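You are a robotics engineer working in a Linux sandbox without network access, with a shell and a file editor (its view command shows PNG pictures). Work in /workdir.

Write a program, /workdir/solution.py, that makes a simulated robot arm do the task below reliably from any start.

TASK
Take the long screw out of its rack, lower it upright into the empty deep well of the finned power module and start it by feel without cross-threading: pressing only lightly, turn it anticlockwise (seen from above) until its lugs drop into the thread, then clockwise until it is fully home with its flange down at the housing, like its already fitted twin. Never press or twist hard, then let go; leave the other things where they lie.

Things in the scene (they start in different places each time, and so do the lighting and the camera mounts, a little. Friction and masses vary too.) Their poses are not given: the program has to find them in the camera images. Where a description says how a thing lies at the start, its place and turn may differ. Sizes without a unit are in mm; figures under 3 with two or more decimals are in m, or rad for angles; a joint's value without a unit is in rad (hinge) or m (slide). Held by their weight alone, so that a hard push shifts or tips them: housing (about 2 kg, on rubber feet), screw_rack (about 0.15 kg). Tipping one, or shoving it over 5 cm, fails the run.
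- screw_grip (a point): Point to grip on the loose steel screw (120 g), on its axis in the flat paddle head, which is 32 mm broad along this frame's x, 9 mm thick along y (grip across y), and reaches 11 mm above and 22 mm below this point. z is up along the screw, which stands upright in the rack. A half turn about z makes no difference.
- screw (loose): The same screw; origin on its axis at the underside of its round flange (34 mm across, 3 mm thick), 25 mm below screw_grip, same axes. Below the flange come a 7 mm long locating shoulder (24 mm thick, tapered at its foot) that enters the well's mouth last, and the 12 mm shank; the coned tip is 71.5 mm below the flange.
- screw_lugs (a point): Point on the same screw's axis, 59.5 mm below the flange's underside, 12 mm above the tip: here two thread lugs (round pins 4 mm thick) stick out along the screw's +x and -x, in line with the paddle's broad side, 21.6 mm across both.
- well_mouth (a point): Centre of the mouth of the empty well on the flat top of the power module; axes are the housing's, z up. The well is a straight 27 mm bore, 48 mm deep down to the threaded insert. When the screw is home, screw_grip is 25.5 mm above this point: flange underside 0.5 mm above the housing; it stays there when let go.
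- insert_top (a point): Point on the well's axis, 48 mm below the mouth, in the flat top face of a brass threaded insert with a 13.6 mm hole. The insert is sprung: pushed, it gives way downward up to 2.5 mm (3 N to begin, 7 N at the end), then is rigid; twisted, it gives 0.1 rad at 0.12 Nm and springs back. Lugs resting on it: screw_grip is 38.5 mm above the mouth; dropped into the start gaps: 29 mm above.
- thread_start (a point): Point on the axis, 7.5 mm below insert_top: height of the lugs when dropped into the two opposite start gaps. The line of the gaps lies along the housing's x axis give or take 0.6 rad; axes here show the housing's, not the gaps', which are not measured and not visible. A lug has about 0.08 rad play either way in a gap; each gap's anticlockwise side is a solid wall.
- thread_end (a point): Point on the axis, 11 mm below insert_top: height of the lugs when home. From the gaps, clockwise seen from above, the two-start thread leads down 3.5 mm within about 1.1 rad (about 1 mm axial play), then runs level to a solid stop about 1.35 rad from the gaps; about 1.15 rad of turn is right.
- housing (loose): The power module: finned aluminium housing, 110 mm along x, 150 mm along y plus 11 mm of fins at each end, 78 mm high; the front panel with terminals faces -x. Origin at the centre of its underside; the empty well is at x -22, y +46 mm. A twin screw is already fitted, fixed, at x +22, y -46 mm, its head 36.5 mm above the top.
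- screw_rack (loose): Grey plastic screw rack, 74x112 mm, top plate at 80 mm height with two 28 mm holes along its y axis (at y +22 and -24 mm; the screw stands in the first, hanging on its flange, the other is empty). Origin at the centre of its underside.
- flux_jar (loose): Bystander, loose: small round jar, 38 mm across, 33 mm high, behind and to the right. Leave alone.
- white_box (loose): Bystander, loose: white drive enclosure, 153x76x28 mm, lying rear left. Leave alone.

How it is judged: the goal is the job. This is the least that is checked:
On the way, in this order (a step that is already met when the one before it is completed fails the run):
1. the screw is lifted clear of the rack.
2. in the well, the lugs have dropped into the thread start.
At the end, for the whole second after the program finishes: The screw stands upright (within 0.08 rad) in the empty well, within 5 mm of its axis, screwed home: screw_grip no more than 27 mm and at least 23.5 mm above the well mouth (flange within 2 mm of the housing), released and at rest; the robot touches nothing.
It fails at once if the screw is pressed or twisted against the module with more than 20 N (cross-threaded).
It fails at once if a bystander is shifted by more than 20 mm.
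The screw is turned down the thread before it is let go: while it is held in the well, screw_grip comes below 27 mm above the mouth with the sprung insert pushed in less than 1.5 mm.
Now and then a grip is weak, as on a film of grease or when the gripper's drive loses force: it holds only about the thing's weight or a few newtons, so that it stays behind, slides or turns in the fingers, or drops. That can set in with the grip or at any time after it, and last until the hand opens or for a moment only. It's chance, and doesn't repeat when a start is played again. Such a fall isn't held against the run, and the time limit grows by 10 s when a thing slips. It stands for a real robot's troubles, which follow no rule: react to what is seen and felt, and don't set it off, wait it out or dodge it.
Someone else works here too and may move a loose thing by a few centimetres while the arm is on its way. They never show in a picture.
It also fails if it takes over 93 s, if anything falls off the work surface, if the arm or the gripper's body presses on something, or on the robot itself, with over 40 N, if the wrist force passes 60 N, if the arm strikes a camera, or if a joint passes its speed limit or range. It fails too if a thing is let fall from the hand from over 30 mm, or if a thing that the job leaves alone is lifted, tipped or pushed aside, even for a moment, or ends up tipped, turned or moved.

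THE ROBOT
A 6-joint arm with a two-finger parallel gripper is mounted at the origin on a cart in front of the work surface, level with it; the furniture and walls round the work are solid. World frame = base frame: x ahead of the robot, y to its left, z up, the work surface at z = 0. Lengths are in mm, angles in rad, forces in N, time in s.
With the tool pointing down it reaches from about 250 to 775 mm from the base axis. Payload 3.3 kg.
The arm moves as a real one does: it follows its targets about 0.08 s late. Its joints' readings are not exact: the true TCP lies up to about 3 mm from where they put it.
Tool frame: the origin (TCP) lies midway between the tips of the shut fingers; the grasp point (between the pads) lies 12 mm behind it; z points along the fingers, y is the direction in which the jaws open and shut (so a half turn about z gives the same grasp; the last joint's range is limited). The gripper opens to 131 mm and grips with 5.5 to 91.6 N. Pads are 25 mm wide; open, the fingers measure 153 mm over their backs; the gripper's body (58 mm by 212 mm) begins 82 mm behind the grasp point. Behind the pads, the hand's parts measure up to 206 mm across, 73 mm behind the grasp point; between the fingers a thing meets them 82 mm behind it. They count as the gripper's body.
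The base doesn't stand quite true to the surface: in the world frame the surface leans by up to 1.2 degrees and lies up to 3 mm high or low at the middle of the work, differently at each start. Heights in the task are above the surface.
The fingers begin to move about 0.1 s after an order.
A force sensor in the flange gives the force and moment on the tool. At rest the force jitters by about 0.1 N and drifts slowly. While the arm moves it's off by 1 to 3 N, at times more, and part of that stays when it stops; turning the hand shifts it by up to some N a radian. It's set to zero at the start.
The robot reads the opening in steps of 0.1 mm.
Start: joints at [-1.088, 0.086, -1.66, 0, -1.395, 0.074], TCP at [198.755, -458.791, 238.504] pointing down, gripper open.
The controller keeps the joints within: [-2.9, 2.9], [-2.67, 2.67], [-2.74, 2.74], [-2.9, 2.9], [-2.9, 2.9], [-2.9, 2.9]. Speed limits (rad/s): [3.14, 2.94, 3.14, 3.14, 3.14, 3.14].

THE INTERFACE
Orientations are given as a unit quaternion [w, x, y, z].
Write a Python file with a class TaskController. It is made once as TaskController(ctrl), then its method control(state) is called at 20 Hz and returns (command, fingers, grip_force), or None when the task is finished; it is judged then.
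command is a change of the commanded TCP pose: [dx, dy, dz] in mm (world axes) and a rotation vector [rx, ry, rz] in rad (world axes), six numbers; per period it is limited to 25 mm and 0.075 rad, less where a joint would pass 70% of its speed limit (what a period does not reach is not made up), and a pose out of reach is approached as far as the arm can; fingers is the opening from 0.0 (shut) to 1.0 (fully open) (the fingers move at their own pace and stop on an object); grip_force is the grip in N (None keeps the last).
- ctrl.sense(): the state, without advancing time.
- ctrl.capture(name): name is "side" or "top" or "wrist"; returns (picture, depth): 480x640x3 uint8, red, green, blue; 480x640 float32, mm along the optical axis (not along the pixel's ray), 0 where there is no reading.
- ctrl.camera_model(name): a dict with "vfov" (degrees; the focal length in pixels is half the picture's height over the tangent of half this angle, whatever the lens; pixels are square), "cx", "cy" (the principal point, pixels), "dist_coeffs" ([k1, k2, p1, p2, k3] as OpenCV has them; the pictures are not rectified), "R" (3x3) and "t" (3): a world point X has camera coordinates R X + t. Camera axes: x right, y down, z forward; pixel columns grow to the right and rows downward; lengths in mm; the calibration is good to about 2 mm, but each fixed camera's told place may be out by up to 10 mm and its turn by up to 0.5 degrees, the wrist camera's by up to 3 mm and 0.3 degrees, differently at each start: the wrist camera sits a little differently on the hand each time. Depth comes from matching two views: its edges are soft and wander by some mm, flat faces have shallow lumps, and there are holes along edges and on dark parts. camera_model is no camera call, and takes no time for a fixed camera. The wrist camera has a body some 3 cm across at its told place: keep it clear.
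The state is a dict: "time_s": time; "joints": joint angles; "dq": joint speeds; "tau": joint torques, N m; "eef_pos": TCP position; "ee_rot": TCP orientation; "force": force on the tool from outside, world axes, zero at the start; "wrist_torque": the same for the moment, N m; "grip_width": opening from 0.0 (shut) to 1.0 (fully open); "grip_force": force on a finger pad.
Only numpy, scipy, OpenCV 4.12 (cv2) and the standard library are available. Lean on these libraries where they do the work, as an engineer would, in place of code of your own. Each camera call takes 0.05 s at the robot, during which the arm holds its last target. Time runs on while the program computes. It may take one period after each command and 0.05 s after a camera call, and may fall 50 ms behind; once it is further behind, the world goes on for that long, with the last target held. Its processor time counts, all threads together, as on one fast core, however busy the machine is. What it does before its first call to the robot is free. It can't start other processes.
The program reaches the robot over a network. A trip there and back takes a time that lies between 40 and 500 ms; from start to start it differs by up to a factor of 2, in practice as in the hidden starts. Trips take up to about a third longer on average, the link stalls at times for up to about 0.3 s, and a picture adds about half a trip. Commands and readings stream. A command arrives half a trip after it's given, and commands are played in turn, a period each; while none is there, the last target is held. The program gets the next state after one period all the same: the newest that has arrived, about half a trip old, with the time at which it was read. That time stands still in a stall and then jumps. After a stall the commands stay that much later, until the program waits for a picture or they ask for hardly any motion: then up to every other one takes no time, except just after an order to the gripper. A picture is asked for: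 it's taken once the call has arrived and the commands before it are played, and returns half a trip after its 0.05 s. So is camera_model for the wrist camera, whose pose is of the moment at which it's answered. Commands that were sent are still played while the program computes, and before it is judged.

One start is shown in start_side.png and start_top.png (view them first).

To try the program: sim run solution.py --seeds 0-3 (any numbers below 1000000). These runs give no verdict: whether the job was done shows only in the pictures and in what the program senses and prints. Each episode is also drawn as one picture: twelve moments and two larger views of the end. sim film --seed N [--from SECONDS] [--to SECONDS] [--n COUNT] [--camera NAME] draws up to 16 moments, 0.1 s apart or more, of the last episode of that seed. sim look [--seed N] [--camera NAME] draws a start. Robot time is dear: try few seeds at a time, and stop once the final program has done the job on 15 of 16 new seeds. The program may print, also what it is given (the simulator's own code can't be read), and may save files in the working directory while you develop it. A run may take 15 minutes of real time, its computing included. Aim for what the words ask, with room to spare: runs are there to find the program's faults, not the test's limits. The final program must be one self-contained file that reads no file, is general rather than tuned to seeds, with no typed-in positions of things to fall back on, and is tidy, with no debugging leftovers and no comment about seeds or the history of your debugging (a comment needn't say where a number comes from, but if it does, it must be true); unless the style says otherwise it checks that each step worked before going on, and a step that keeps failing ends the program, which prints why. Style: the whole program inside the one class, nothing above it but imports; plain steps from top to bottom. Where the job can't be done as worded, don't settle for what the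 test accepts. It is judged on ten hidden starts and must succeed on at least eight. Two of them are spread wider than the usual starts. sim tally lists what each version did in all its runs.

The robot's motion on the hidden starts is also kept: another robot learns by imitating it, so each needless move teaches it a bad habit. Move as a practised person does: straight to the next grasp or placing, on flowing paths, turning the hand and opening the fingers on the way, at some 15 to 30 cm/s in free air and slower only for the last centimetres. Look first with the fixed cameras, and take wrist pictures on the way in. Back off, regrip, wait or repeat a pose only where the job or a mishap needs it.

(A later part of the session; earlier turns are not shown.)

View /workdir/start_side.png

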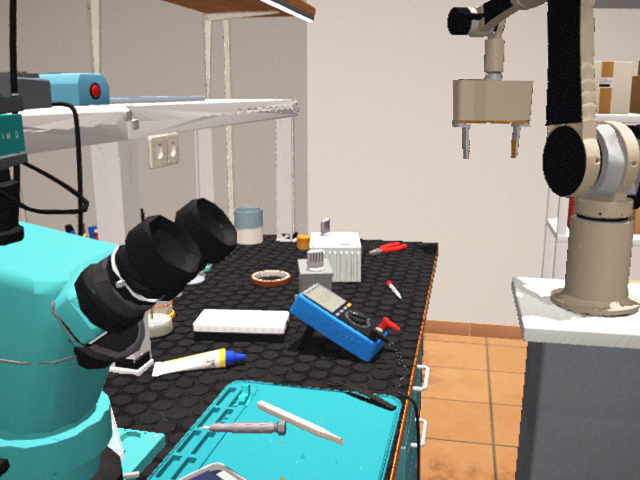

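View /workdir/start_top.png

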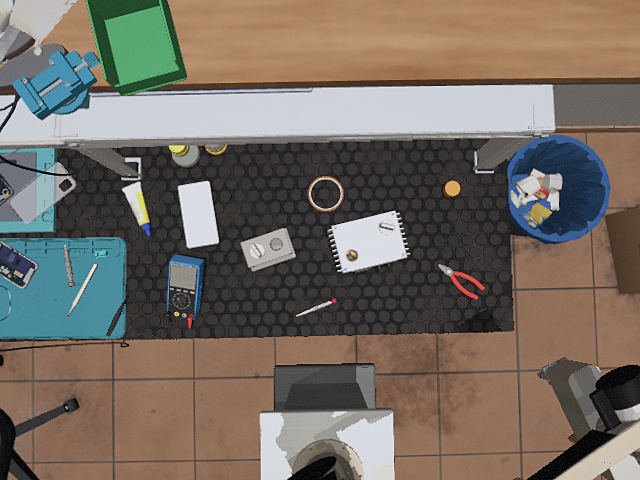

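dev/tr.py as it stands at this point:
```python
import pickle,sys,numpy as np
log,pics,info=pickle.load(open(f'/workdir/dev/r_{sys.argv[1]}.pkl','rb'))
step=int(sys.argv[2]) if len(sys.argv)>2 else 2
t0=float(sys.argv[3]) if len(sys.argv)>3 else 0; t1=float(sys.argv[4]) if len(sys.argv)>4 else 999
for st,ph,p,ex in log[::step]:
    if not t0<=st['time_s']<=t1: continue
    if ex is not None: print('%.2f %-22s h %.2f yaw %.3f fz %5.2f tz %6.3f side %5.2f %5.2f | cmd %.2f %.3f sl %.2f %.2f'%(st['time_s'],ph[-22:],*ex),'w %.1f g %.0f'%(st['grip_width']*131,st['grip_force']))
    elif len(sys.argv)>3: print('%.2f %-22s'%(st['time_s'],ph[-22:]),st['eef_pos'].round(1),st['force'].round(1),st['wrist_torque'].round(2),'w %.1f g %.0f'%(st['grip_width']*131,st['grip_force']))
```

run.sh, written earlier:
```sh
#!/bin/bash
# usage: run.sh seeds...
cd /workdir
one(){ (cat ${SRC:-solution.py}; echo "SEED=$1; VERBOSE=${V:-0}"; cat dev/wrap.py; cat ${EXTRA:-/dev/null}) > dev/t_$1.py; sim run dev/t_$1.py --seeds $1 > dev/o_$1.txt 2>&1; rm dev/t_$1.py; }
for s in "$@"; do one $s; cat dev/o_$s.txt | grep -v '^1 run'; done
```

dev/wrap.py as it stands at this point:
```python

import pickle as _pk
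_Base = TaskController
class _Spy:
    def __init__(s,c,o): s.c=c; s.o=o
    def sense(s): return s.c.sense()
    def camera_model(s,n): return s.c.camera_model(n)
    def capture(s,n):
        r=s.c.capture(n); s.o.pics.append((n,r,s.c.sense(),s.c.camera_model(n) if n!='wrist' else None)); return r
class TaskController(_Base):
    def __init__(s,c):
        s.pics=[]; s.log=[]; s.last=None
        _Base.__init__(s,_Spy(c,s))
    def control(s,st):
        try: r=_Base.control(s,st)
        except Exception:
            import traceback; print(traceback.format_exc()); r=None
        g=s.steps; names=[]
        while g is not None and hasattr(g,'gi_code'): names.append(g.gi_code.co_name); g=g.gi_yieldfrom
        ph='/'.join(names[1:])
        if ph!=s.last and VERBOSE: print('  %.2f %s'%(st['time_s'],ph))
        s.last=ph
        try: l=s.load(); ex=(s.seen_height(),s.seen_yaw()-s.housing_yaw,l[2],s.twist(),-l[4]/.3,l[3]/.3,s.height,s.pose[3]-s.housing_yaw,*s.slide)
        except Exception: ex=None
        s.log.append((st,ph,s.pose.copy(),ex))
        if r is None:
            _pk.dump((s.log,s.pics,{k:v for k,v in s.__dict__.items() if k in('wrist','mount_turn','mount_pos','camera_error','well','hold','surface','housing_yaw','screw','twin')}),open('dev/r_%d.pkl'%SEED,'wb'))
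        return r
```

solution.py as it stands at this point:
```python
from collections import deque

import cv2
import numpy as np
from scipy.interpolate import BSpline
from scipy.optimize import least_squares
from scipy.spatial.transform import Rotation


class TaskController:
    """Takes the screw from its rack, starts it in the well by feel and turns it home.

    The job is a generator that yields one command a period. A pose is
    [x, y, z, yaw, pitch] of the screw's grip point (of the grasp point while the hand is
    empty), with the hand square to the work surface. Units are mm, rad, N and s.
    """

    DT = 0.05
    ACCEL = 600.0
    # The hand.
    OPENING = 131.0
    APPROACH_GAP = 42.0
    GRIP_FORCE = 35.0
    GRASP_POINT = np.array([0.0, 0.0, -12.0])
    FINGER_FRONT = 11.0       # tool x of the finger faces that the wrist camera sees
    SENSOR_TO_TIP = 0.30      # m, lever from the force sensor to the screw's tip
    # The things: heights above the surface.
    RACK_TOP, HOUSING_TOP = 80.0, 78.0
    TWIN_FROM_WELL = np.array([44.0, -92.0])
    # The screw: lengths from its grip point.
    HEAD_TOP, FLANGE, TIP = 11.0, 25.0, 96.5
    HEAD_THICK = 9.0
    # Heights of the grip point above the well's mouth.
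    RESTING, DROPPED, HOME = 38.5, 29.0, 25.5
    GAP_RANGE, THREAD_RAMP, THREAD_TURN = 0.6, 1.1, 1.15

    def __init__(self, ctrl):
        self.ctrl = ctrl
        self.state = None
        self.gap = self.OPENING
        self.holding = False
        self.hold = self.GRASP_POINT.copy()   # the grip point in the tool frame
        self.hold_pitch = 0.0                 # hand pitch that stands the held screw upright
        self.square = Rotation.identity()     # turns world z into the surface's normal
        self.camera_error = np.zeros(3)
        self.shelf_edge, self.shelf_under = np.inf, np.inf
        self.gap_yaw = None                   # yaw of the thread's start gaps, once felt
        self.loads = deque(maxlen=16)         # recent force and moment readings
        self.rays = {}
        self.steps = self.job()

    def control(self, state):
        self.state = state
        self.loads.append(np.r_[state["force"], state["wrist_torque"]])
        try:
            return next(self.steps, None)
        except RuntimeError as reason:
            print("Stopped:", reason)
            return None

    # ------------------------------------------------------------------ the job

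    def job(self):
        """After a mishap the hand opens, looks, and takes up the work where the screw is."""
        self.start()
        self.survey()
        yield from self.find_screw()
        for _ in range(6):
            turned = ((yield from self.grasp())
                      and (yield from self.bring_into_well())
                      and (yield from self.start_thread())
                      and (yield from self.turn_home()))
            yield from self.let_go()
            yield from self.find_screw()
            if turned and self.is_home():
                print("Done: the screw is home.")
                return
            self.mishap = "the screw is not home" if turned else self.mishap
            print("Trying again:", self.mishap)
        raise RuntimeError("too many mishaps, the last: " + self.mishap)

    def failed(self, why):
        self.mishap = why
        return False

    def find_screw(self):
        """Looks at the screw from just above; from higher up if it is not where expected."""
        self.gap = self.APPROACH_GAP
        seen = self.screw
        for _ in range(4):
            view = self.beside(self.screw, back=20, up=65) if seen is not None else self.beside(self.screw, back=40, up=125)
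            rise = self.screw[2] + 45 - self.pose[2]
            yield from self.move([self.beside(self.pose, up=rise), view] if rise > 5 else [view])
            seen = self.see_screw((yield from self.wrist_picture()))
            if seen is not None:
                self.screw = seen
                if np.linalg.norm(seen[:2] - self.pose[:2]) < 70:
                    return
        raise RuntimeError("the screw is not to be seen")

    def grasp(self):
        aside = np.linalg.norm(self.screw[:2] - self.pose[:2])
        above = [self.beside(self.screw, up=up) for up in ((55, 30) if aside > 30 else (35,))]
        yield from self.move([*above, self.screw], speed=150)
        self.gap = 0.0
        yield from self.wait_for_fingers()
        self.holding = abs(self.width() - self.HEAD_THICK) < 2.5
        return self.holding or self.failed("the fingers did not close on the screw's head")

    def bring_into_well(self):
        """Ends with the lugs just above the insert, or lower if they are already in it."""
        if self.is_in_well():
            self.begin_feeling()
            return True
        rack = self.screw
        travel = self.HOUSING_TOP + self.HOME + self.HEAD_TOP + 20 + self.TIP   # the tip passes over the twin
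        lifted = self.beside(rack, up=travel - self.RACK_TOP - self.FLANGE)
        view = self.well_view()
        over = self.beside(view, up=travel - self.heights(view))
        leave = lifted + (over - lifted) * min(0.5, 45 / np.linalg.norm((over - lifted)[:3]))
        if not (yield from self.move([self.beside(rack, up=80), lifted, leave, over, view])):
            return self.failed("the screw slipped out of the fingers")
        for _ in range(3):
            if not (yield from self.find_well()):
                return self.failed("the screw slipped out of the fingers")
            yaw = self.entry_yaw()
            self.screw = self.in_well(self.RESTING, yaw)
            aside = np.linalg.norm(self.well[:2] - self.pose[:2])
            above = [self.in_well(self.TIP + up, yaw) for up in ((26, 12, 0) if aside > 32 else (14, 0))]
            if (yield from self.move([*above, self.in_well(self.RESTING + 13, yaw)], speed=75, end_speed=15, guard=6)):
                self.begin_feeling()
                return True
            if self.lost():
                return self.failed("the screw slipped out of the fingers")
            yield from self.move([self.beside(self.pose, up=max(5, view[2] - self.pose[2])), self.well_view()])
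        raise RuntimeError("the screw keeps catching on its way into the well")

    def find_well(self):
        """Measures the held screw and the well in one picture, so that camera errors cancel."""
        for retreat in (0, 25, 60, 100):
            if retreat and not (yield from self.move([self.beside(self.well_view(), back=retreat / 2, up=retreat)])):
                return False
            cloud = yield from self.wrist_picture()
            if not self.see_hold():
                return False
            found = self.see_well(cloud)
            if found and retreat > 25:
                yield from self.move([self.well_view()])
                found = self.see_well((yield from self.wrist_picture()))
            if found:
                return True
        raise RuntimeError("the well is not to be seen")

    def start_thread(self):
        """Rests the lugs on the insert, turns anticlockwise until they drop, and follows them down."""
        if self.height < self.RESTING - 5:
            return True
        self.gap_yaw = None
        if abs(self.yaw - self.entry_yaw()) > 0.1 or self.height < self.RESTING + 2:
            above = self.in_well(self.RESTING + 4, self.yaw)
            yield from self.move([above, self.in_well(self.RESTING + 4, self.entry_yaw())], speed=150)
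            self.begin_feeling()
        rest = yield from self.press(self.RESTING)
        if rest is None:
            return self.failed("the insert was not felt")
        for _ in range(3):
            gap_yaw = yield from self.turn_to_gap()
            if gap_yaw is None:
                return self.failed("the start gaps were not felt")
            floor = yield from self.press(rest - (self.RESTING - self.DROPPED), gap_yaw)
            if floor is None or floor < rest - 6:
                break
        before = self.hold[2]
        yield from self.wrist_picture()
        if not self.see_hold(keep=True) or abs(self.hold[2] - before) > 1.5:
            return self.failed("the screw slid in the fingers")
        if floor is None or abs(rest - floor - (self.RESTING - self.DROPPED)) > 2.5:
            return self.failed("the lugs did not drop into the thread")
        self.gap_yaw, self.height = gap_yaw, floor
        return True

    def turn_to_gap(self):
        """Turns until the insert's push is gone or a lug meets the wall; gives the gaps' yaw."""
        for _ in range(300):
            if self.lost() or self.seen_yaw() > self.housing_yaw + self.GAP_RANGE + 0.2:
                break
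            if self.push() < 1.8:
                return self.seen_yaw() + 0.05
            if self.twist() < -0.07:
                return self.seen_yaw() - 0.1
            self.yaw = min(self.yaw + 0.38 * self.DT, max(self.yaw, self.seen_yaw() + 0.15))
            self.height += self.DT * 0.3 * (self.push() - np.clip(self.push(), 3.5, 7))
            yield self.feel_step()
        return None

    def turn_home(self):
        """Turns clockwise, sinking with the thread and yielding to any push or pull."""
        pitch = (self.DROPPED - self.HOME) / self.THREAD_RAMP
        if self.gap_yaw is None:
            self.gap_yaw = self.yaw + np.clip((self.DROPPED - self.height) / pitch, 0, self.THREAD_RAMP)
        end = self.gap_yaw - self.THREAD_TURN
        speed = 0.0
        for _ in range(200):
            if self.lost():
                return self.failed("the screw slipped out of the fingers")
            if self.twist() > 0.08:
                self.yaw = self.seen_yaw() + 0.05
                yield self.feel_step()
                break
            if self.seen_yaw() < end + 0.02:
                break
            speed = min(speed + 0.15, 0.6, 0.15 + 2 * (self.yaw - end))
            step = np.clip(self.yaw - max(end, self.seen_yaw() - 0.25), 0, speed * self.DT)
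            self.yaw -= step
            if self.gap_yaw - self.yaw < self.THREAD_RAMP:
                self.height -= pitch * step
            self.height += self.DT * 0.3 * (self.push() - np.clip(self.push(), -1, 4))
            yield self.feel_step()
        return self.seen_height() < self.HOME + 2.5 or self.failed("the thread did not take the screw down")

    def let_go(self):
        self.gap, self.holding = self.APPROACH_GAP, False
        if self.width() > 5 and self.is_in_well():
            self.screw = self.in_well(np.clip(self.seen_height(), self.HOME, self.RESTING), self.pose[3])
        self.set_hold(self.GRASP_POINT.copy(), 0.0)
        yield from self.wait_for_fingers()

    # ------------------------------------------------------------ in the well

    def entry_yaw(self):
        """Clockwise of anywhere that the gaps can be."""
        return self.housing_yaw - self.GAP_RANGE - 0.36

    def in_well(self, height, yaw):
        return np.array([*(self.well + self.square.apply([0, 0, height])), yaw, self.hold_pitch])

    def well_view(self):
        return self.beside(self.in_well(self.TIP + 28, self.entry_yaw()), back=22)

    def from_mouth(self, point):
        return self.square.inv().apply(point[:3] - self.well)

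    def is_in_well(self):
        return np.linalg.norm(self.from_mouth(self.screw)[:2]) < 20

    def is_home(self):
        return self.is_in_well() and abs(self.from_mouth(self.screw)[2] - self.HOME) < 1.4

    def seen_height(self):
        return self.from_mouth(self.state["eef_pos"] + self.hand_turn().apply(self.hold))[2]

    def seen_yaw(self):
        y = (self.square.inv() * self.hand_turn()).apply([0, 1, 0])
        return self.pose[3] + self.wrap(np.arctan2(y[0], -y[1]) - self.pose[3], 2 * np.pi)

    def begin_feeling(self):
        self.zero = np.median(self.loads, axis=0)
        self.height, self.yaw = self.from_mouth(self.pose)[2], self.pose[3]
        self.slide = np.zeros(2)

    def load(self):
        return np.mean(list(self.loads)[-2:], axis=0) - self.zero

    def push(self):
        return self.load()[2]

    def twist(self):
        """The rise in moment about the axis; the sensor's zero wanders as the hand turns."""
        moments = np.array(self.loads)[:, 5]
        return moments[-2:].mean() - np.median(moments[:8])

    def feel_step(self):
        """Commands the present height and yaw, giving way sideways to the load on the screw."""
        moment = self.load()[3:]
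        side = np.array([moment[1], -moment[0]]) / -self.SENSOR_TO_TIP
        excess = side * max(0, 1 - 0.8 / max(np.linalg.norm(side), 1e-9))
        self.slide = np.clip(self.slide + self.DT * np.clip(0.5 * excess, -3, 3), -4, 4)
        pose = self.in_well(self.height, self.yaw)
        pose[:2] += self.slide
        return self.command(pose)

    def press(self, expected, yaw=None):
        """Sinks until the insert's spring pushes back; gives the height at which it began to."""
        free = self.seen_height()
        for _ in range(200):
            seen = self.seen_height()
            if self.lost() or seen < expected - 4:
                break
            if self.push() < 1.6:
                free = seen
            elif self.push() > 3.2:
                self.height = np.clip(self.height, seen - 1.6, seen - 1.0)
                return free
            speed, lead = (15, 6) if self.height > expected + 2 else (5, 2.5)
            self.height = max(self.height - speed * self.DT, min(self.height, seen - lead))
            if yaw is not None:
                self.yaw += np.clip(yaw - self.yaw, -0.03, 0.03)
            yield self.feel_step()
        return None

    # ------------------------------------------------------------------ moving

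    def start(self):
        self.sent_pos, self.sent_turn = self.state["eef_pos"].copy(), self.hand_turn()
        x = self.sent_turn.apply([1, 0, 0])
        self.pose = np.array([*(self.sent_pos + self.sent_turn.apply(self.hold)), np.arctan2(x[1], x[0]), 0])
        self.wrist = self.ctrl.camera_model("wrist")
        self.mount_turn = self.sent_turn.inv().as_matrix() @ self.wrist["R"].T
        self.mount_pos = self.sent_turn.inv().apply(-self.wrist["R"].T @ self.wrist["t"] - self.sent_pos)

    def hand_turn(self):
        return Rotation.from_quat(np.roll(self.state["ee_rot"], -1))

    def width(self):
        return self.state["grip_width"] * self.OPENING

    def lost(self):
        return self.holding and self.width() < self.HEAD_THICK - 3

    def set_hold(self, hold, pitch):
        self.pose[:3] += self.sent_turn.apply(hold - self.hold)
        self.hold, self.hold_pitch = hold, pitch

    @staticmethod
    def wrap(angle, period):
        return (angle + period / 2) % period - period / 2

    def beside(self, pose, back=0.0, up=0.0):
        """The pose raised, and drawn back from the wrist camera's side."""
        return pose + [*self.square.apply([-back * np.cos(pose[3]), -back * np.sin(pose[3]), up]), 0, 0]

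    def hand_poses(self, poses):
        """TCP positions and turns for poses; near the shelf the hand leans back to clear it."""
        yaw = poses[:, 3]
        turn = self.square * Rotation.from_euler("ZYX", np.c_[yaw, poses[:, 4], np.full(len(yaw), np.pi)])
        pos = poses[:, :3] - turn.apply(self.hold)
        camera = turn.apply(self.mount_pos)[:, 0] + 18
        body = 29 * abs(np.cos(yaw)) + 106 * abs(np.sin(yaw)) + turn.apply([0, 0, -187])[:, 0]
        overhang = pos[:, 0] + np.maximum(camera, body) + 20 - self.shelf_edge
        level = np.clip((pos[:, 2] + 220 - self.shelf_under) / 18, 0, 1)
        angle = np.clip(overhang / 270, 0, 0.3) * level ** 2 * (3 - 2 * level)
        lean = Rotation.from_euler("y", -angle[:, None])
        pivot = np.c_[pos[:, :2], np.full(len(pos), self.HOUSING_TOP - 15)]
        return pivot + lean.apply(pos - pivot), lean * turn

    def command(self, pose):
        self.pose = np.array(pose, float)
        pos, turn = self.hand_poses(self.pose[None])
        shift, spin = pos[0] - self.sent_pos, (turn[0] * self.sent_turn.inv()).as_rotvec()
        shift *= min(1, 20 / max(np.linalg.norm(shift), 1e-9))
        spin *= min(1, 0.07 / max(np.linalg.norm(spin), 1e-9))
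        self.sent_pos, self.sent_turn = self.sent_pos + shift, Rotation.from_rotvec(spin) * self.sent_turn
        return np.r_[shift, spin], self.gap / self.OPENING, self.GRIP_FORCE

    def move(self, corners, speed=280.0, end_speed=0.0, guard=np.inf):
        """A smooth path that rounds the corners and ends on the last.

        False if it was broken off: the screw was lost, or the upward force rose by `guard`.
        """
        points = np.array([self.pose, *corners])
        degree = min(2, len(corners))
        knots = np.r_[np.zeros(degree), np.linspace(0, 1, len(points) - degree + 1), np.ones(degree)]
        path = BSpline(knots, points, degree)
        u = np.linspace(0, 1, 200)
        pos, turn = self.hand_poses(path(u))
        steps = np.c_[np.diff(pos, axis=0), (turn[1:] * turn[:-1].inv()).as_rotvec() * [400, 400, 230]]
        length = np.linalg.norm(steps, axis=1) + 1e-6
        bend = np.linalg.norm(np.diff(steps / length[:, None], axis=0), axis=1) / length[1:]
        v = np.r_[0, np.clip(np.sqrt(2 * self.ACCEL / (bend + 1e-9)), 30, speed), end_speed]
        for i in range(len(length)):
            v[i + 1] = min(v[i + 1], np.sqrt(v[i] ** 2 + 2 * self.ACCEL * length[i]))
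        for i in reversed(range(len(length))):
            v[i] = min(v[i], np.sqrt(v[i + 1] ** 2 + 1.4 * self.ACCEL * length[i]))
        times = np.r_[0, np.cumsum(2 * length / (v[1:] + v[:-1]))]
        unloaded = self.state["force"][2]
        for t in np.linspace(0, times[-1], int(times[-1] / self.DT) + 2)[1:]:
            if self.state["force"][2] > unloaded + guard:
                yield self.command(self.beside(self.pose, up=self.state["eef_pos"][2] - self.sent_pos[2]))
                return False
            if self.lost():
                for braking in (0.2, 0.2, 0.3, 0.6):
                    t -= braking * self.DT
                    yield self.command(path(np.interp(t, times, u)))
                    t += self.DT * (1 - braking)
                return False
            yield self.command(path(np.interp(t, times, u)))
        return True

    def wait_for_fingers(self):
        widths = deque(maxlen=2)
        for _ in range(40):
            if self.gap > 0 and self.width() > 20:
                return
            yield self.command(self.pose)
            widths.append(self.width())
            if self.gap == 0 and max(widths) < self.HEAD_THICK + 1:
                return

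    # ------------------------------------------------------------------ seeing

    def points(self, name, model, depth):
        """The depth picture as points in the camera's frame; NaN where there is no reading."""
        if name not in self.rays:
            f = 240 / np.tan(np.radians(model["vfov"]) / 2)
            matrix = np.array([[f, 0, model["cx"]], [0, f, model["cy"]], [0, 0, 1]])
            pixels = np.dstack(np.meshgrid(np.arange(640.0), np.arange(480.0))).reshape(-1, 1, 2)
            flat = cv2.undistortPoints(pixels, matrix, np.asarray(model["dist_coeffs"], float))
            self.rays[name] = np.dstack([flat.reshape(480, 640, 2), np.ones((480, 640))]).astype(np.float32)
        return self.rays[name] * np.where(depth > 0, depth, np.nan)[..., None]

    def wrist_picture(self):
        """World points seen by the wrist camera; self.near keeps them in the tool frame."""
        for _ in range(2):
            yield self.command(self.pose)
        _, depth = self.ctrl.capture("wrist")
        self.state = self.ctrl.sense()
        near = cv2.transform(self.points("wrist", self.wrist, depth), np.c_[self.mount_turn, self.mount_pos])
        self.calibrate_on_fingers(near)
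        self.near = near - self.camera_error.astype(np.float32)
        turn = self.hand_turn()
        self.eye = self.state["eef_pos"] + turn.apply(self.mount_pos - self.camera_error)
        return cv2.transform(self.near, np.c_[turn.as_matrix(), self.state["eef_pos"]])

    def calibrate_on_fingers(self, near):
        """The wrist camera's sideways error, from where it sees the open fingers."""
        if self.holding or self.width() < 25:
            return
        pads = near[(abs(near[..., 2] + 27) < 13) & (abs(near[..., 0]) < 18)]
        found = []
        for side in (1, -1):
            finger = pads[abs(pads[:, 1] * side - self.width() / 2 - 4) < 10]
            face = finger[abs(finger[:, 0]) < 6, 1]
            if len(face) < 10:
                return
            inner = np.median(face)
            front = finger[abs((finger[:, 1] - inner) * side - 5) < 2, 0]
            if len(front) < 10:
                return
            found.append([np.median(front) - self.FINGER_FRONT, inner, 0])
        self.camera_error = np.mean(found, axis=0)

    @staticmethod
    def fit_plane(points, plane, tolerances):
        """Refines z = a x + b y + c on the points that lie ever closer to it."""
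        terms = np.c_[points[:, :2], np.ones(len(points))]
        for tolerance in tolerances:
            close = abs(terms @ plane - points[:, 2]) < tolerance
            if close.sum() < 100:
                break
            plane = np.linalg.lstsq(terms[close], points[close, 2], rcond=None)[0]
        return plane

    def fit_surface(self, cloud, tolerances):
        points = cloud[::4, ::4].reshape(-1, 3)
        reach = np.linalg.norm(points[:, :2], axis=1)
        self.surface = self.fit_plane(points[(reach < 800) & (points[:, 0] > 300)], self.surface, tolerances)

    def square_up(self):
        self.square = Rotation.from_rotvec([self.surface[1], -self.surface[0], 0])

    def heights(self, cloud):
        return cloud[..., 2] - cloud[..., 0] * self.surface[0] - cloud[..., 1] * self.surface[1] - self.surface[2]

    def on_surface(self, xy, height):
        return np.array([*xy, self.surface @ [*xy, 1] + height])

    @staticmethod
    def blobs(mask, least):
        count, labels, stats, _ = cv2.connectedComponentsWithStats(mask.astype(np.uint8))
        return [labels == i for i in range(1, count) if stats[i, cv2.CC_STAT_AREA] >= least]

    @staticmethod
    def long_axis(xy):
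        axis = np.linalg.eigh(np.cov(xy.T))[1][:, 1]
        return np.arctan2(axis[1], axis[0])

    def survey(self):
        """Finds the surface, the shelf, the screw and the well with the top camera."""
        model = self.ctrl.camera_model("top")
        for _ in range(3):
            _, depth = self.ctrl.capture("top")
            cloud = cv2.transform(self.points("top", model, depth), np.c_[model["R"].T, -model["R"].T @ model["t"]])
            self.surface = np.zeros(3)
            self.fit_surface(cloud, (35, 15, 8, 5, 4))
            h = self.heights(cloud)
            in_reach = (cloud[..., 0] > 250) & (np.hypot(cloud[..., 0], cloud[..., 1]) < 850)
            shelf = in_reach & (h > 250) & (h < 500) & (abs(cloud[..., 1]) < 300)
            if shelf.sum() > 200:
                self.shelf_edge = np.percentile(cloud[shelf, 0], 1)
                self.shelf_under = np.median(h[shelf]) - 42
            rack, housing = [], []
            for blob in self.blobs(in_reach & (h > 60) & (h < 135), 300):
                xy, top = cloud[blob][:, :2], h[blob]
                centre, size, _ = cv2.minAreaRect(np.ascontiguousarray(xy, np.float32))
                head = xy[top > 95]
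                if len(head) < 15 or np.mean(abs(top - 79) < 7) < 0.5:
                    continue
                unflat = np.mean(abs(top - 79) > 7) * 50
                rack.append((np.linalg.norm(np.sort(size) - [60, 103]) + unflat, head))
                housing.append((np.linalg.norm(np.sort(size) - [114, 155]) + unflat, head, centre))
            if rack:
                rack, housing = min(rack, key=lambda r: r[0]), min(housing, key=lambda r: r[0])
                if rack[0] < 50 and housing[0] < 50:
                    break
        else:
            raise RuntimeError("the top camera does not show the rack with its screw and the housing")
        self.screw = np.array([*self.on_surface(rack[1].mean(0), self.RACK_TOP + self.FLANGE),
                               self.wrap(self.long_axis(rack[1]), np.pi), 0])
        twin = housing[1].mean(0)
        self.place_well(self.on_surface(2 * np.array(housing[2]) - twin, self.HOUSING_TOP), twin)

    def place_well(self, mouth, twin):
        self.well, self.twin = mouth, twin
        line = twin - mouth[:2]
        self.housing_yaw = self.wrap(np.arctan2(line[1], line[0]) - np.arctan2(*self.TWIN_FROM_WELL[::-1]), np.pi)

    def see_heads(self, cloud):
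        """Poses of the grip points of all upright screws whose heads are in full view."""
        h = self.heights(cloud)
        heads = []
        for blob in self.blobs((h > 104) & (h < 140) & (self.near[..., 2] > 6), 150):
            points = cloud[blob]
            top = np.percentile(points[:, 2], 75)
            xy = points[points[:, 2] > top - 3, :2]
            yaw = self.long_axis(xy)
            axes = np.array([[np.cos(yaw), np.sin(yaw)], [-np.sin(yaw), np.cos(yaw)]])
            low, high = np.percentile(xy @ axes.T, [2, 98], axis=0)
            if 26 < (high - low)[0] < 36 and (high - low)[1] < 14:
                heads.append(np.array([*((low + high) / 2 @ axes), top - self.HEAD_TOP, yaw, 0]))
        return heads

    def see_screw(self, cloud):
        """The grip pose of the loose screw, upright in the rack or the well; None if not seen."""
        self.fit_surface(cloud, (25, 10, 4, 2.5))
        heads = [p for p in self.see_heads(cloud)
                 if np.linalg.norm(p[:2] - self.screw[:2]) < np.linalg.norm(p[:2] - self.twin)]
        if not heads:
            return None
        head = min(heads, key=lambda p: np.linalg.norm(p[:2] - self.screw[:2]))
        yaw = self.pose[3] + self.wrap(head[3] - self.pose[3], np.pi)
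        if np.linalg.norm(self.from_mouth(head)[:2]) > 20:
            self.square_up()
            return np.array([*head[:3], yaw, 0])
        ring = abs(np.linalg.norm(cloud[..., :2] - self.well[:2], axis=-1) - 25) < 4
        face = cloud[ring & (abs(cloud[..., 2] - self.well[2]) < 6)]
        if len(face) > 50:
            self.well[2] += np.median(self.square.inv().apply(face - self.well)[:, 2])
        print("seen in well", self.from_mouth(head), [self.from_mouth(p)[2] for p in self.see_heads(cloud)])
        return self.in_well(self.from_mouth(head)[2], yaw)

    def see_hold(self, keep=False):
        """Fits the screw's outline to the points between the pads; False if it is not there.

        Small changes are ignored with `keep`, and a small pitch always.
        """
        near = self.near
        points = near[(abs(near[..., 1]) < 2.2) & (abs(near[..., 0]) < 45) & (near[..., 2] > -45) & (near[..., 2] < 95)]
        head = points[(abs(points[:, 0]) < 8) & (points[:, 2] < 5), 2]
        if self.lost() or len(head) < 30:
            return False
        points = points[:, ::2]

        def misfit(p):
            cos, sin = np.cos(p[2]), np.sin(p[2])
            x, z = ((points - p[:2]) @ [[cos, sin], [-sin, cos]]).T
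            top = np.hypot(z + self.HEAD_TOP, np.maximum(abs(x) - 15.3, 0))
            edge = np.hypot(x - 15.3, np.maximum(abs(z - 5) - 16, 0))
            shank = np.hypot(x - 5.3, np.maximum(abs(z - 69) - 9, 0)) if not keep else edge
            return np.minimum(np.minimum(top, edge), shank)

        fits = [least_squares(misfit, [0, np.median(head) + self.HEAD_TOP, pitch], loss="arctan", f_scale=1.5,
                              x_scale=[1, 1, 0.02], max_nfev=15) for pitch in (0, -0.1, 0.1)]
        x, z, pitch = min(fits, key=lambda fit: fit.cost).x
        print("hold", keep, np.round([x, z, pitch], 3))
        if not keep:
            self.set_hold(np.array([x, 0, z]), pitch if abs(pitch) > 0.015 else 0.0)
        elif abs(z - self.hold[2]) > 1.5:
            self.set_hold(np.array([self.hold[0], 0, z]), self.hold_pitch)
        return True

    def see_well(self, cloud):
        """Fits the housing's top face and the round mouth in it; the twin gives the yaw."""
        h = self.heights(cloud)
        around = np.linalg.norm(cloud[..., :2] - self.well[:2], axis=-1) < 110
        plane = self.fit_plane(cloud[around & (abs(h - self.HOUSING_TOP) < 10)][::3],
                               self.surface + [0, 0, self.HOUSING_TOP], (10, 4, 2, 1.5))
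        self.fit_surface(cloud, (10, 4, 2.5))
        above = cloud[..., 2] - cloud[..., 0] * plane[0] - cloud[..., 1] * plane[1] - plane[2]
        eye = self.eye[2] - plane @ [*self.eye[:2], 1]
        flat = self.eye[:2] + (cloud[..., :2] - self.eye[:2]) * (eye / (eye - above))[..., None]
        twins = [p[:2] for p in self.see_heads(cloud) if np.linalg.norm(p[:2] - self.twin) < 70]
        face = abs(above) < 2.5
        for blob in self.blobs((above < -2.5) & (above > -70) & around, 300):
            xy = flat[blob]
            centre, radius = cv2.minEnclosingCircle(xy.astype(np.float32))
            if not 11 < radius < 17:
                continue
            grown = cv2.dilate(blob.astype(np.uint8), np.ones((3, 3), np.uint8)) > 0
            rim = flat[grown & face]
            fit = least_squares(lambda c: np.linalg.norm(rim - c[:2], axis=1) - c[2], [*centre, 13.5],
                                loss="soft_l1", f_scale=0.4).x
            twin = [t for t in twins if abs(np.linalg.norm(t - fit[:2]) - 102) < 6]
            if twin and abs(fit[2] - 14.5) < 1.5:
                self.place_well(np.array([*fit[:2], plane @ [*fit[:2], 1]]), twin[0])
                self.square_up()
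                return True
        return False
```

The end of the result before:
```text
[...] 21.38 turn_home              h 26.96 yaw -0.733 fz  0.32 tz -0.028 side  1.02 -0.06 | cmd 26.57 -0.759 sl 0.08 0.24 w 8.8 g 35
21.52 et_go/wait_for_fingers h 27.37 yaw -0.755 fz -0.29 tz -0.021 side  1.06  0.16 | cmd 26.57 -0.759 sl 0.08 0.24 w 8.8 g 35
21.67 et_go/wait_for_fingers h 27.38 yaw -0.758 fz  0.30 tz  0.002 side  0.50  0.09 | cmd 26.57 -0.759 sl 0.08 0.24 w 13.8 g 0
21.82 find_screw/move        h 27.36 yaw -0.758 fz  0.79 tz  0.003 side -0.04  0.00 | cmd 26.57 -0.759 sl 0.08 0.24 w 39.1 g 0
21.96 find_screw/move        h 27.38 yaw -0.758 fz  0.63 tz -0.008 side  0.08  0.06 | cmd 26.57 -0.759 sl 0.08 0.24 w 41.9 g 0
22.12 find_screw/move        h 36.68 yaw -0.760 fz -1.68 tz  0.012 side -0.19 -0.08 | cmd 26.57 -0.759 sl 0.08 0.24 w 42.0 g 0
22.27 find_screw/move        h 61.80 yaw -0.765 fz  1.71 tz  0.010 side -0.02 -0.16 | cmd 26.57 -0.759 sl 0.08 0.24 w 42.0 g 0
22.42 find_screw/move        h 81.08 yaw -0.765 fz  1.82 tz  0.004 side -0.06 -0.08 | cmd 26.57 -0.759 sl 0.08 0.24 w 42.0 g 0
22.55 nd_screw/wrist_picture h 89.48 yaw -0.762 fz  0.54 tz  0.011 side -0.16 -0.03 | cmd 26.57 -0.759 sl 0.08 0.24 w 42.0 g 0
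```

```bash
cd /workdir; python3 dev/tr.py 5 1 4.2 5.8; sed -i "s/        if r is None:/        if r is None or len(s.log)%20==0 and DUMP:/; s/^_Base = TaskController/_Base = TaskController; DUMP=0/" dev/wrap.py; V=1 dev/run.sh 2; sim film --seed 2 --from 8.2 --to 9.9 --n 12 --camera wrist
```

```text
4.20 grasp/wait_for_fingers [ 585.9 -124.8   96. ] [-1.1 -1.6  0. ] [-0.12  0.06  0.07] w 42.0 g 0
4.25 grasp/wait_for_fingers [ 585.3 -124.6   92.5] [-0.5 -0.8  0. ] [-0.09  0.08  0.06] w 42.0 g 0
4.28 grasp/wait_for_fingers [ 585.  -124.5   90.8] [-1.  -1.3 -0. ] [-0.1   0.08  0.07] w 42.0 g 0
4.34 grasp/wait_for_fingers [ 584.6 -124.4   89.1] [-0.6 -1.2  0.6] [-0.09  0.09  0.05] w 42.0 g 0
4.39 grasp/wait_for_fingers [ 584.5 -124.4   88.7] [-1.  -1.3  0.7] [-0.09  0.06  0.05] w 42.0 g 0
4.45 grasp/wait_for_fingers [ 584.6 -124.4   88.6] [-0.7 -1.1  0.8] [-0.09  0.05  0.04] w 39.4 g 0
4.49 grasp/wait_for_fingers [ 584.6 -124.4   88.7] [-1.  -1.1  0.9] [-0.07  0.06  0.05] w 32.6 g 0
4.53 grasp/wait_for_fingers [ 584.6 -124.4   88.7] [-1.  -1.3  0.7] [-0.08  0.06  0.05] w 24.0 g 0
4.59 grasp/wait_for_fingers [ 584.6 -124.4   88.6] [-0.5 -1.4  0.5] [-0.09  0.07  0.06] w 11.1 g 0
4.64 grasp/wait_for_fingers [ 584.6 -124.4   88.7] [-0.8 -1.5  1. ] [-0.09  0.04  0.05] w 8.8 g 35
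4.70 bring_into_well/move   [ 584.6 -124.4   88.7] [-0.9 -1.7  1.4] [-0.13  0.05  0.06] w 8.8 g 35
4.74 bring_into_well/move   [ 584.6 -124.4   88.7] [-0.6 -1.4  1.2] [-0.12  0.05  0.05] w 8.8 g 35
4.79 bring_into_well/move   [ 584.6 -124.4   88.7] [-0.5 -1.7  1.1] [-0.13  0.05  0.05] w 8.8 g 35
4.84 bring_into_well/move   [ 584.6 -124.3   88.6] [-0.5 -1.2  1.9] [-0.08 -0.03  0.05] w 8.9 g 12
4.89 bring_into_well/move   [ 584.6 -124.3   88.6] [-0.7 -1.5  0.7] [-0.13  0.01  0.03] w 8.9 g 8
4.93 bring_into_well/move   [ 584.6 -124.3   88.6] [-0.7 -1.6  1. ] [-0.13  0.02  0.05] w 8.9 g 8
4.99 bring_into_well/move   [ 584.1 -124.3   89. ] [-0.2 -1.5 -1.3] [-0.11 -0.06  0.05] w 8.9 g 8
5.04 bring_into_well/move   [ 582.2 -123.9   90.9] [-0.3 -0.3 -3. ] [-0.1   0.05  0.05] w 8.9 g 8
5.09 bring_into_well/move   [ 581.  -123.8   95.7] [-1.5 -0.1 -2.8] [-0.11  0.09  0.05] w 8.9 g 8
5.13 bring_into_well/move   [ 581.1 -123.9  101.8] [-0.4 -1.3 -1.8] [-0.11  0.08  0.05] w 8.9 g 8
5.20 bring_into_well/move   [ 582.3 -124.3  114.6] [-0.2 -1.6 -0.8] [-0.11  0.04  0.07] w 6.3 g 0
5.25 bring_into_well/move   [ 583.  -124.6  125.7] [-0.8 -0.8 -0.1] [-0.12  0.02  0.05] w 2.1 g 0
5.29 bring_into_well/move   [ 583.3 -124.8  135.6] [-1.3 -1.1 -1.3] [-0.12  0.07  0.06] w 0.9 g 0
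5.33 bring_into_well/move   [ 583.5 -125.   146.1] [-0.4 -0.7 -1.5] [-0.13  0.06  0.06] w 0.5 g 0
5.40 bring_into_well/move   [ 583.9 -125.4  163.2] [-0.6 -0.8 -0.3] [-0.12  0.07  0.06] w 0.5 g 0
5.44 et_go/wait_for_fingers [ 584.5 -125.6  172.9] [-1.3 -1.2 -0.3] [-0.14  0.06  0.05] w 0.5 g 0
5.49 et_go/wait_for_fingers [ 585.2 -125.9  182.3] [-1.  -1.3  1.1] [-0.14  0.03  0.06] w 0.5 g 0
5.54 et_go/wait_for_fingers [ 585.5 -126.   188.9] [-0.4 -1.2  0.8] [-0.13  0.05  0.05] w 0.5 g 0
5.59 et_go/wait_for_fingers [ 585.5 -126.1  192.8] [-0.2 -1.3  1. ] [-0.14  0.06  0.06] w 0.5 g 0
5.64 et_go/wait_for_fingers [ 585.4 -126.1  193.8] [-0.9 -1.6  0.4] [-0.16  0.04  0.06] w 0.5 g 0
5.69 et_go/wait_for_fingers [ 585.1 -126.1  193.8] [-1.1 -1.7 -0.2] [-0.13  0.06  0.06] w 2.1 g 0
5.75 et_go/wait_for_fingers [ 585.  -126.   193.8] [-0.6 -1.5 -0.2] [-0.13  0.05  0.06] w 11.6 g 0
5.79 find_screw/move        [ 584.9 -126.   193.8] [-0.7 -1.8 -0.2] [-0.14  0.05  0.06] w 20.3 g 0
seed 2: stopped at 9.87 s: the force at the wrist passed 60 N (9.87 s, 0.15 s of it while the program computed)
  peaks (forces smoothed over 0.04 s; joint_speed as a share of its limit): {'wrist_N': 61.19, 'joint_speed': 0.2}; upsets: ['housing was moved 19 mm at 9.2 s']
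  printed:
      0.00 find_screw/move
      3.85 find_screw/wrist_picture
      3.95 grasp/move
      5.14 grasp/wait_for_fingers
      5.68 bring_into_well/move
      8.32 bring_into_well/find_well/wrist_picture
    hold False [-2.0300e-01 -1.3025e+01  2.0000e-03]
      8.43 bring_into_well/move
seed 2 drawn, picture: /workdir/pics/film_43_2.png
picture: /workdir/pics/part_0_2.png
```

View /workdir/pics/part_0_2.png

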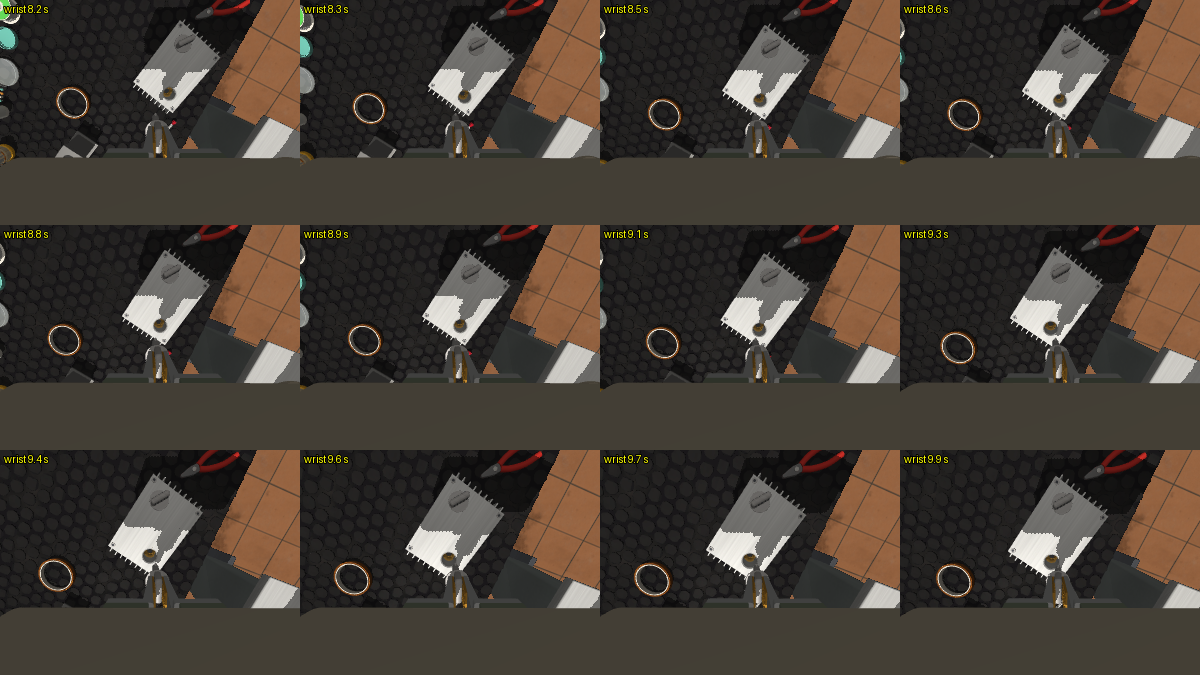

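```bash
cd /workdir; cat > dev/edit2.py <<'E'
s=open('solution.py').read()
def rep(a,b):
    global s
    assert s.count(a)==1,(s.count(a),a)
    s=s.replace(a,b)
def between(a,b,new):
    global s
    i=s.index(a); j=s.index(b,i); s=s[:i]+new+s[j:]
between('''        for _ in range(3):
            if not (yield from self.find_well()):''','    def find_well','''        for _ in range(4):
            if (yield from self.find_well()) and (yield from self.enter_well()):
                return True
            if self.lost():
                return self.failed("the screw slipped out of the fingers")
            yield from self.move([self.beside(self.pose, up=max(5, view[2] - self.pose[2])), self.well_view()])
        raise RuntimeError("the screw does not go into the well")

    def enter_well(self):
        """Brings the tip to the mouth, makes sure that the mouth is still there, and lowers the screw."""
        yaw = self.entry_yaw()
        self.screw = self.in_well(self.RESTING, yaw)
        for _ in range(3):
            above = self.in_well(self.TIP + 5, yaw)
            rise = np.clip(np.linalg.norm(above[:2] - self.pose[:2]) - 8, 0, 18)
            if not (yield from self.move([self.beside(above, up=rise), above], speed=150)):
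                return False
            twin, well, hold = self.twin, self.well, self.hold
            cloud = yield from self.wrist_picture()
            twins = [p[:2] for p in self.see_heads(cloud) if np.linalg.norm(p[:2] - twin) < 2.5]
            if not self.see_hold(keep=True):
                return False
            if not twins and not self.see_well(cloud):
                return False
            if np.linalg.norm(self.well - well) < 2 and np.linalg.norm(self.hold - hold) < 2:
                break
            yaw = self.entry_yaw()
            self.screw = self.in_well(self.RESTING, yaw)
        self.begin_feeling()
        self.zero = np.mean(list(self.loads)[-2:], axis=0)
        while self.height > self.TIP - 3:
            if self.push() > 3 or self.lost():
                return False
            self.height -= self.DT * (15 if self.height > self.TIP + 2 else 7)
            yield self.feel_step()
        if not (yield from self.move([self.in_well(self.RESTING + 13, yaw)], speed=70, end_speed=15, guard=5)):
            return False
        self.begin_feeling()
        return True

''')
rep('''            if self.push() < 1.8:
''','''            if self.push() < 1.8 or self.rise()[2] < -3.3:
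''')
rep("self.twist() < -0.07","self.rise()[5] < -0.07"); rep("self.twist() > 0.08","self.rise()[5] > 0.08")
between('    def twist','    def feel_step','''    def rise(self):
        """The change in load over the last half second; the sensor's zero wanders as the hand turns."""
        loads = np.array(self.loads)
        return loads[-2:].mean(axis=0) - np.median(loads[:8], axis=0)

''')
rep('''        free = self.seen_height()
''','''        free, unloaded = self.seen_height(), []
''')
rep('''            if self.push() < 1.6:
''','''            if expected + 2 < seen < expected + 6 and abs(self.push()) < 2.5:
                unloaded.append(self.state["force"][2])
                if len(unloaded) > 3:
                    self.zero[2] = np.median(unloaded)
            if self.push() < 1.6:
''')
rep("self.gap_yaw, self.height = gap_yaw, floor","self.gap_yaw, self.height = gap_yaw, floor - 0.6")
between("        unloaded = self.state","    def wait_for_fingers",'''        plan = np.interp(np.arange(self.DT, times[-1] + self.DT, self.DT), times, u)
        plan = np.convolve(np.pad(plan, (3, 0 if end_speed else 3), constant_values=(0, 1)), np.ones(4) / 4, "valid")
        unloaded = self.state["force"][2]
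        for i, along in enumerate(plan):
            if self.state["force"][2] > unloaded + guard:
                yield self.command(self.beside(self.pose, up=self.state["eef_pos"][2] - self.sent_pos[2]))
                return False
            if self.lost():
                for braking in (-0.25, 0.25, 0.5):
                    yield self.command(path(np.interp(i + braking, np.arange(len(plan)), plan)))
                return False
            yield self.command(path(along))
        return True

''')
rep('''        for _ in range(2):
            yield self.command(self.pose)
        _, depth''','''        yield self.command(self.pose)
        _, depth''')
rep('''        """Fits the screw's outline to the points between the pads; False if it is not there.

        Small changes are ignored with `keep`, and a small pitch always.''','''        """Fits the screw's outline to the points between the pads; False if it is not there.

        With `keep` only the head is used, and a change no larger than the fit's error is ignored.''')
rep('''        elif abs(z - self.hold[2]) > 1.5:
            self.set_hold(np.array([self.hold[0], 0, z]), self.hold_pitch)''','''        elif np.hypot(x - self.hold[0], z - self.hold[2]) > 1.5 or abs(pitch - self.hold_pitch) > 0.03:
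            self.set_hold(np.array([x, 0, z]), pitch if abs(pitch) > 0.03 else 0.0)''')
rep("[np.median(head)","[np.median(head)") if 0 else None
open('solution.py','w').write(s)
w=open('dev/wrap.py').read().replace("s.twist()","s.rise()[5]")
w=w.replace("        s.last=ph\n","""        s.last=ph
        wk = s.holding and st['grip_force']<25
        if wk!=getattr(s,'wk',False): print('  %.2f'%st['time_s'],'WEAK' if wk else 'weak-end',ph,round(st['grip_force'],1),st['eef_pos'].round())
        s.wk=wk
""")
open('dev/wrap.py','w').write(w)
E
python3 dev/edit2.py; dev/run.sh 2 3 6 7 8 9 23 21 | grep -v drawn
```

```text
seed 2: ran (24.22 s, 0.26 s of it while the program computed)
  peaks (forces smoothed over 0.04 s; joint_speed as a share of its limit): {'wrist_N': 4.14, 'joint_speed': 0.21}; upsets: ['housing was moved 19 mm at 9.4 s']
  printed:
    hold False [ 6.8000e-02 -1.2188e+01 -1.0000e-03]
    hold True [ -0.053 -12.184  -0.   ]
    hold True [-1.8000e-02 -1.2211e+01  1.0000e-03]
    hold True [-8.8000e-02 -1.2136e+01 -1.0000e-03]
    seen in well [-1.90026133 -0.97941899 25.29916307] [np.float64(25.528865312333487), np.float64(25.299163074235143)]
    Done: the screw is home.
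seed 3: ran (21.84 s, 0.16 s of it while the program computed)
  peaks (forces smoothed over 0.04 s; joint_speed as a share of its limit): {'wrist_N': 6.61, 'joint_speed': 0.36}; upsets: ['housing was moved 25 mm at 2.8 s']
  printed:
    hold False [-1.1110e+00 -1.1524e+01  5.0000e-03]
    hold True [-1.0280e+00 -1.1556e+01  1.0000e-03]
    hold True [-9.7100e-01 -1.1573e+01  1.0000e-03]
    seen in well [-3.01219072 -0.4805728  25.05842926] [np.float64(25.437322925024855), np.float64(25.058429263215753)]
    Done: the screw is home.
seed 6: ran (22.44 s, 0.15 s of it while the program computed)
  peaks (forces smoothed over 0.04 s; joint_speed as a share of its limit): {'wrist_N': 4.16, 'joint_speed': 0.24}
  printed:
    hold False [-6.4900e-01 -1.1658e+01  7.0000e-03]
    hold True [ -0.784 -11.679   0.013]
    hold True [-8.3200e-01 -1.1721e+01  8.0000e-03]
    seen in well [-1.24815345 -1.72032809 25.32525416] [np.float64(25.330861127792556), np.float64(25.3252541552625)]
    Done: the screw is home.
seed 7: ran (21.51 s, 0.22 s of it while the program computed)
  peaks (forces smoothed over 0.04 s; joint_speed as a share of its limit): {'wrist_N': 3.97, 'joint_speed': 0.4}
  printed:
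    hold False [-6.0000e-02 -1.1558e+01 -4.0000e-03]
    hold True [-3.7400e-01 -1.1666e+01 -8.0000e-03]
    hold True [-1.8000e-01 -1.1621e+01 -3.0000e-03]
    seen in well [-1.22013098 -0.36063439 25.27652955] [np.float64(25.60658952051776), np.float64(25.276529547785987)]
    Done: the screw is home.
seed 8: ran (21.6 s, 0.26 s of it while the program computed)
  peaks (forces smoothed over 0.04 s; joint_speed as a share of its limit): {'wrist_N': 4.31, 'joint_speed': 0.22}; upsets: ['housing was moved 16 mm at 8.5 s']
  printed:
    hold False [-1.4700e-01 -1.1712e+01 -2.0000e-03]
    hold True [-1.4000e-01 -1.1623e+01 -3.0000e-03]
    hold True [-1.6100e-01 -1.1808e+01  1.0000e-03]
    hold True [-4.4000e-02 -1.1726e+01  7.0000e-03]
    seen in well [-1.4786996  -0.24902777 25.28492831] [np.float64(25.49745927239338), np.float64(25.284928309499097)]
    Done: the screw is home.
seed 9: ran (22.74 s, 0.15 s of it while the program computed)
  peaks (forces smoothed over 0.04 s; joint_speed as a share of its limit): {'wrist_N': 6.45, 'joint_speed': 0.26}; upsets: ['housing was moved 22 mm at 7.7 s']
  printed:
    hold False [ -1.582 -11.756   0.012]
    hold True [-1.3670e+00 -1.1677e+01  7.0000e-03]
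    hold True [-1.0630e+00 -1.1637e+01  7.0000e-03]
    hold True [-1.2520e+00 -1.1663e+01  9.0000e-03]
    seen in well [-2.16462868 -1.79578435 25.26256062] [np.float64(25.582154193672956), np.float64(25.262560620429912)]
    Done: the screw is home.
seed 23: ran (24.41 s, 0.15 s of it while the program computed)
  peaks (forces smoothed over 0.04 s; joint_speed as a share of its limit): {'wrist_N': 10.73, 'joint_speed': 0.21}; upsets: ['housing was moved 27 mm at 2.1 s']
  printed:
      6.68 WEAK bring_into_well/move 7.7 [642. 186.  97.]
      7.06 weak-end bring_into_well/move 35.2 [641. 185. 110.]
    hold False [ 1.016 -0.364  0.007]
    hold True [ 0.963 -0.296  0.009]
    hold True [ 0.65  -0.292  0.01 ]
    seen in well [-1.64143388 -0.23975955 25.16620744] [np.float64(25.208424185840197), np.float64(25.166207437133313)]
    Done: the screw is home.
seed 21: ran (21.78 s, 0.1 s of it while the program computed)
  peaks (forces smoothed over 0.04 s; joint_speed as a share of its limit): {'wrist_N': 3.47, 'joint_speed': 0.28}
  printed:
    hold False [-8.1800e-01 -1.1643e+01  1.0000e-03]
    hold True [-6.400e-01 -1.163e+01  6.000e-03]
    hold True [-7.0700e-01 -1.1663e+01  1.0000e-03]
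    seen in well [-1.85536409  0.09010345 25.24968094] [np.float64(25.16110254267456), np.float64(25.24968093574607)]
    Done: the screw is home.
```

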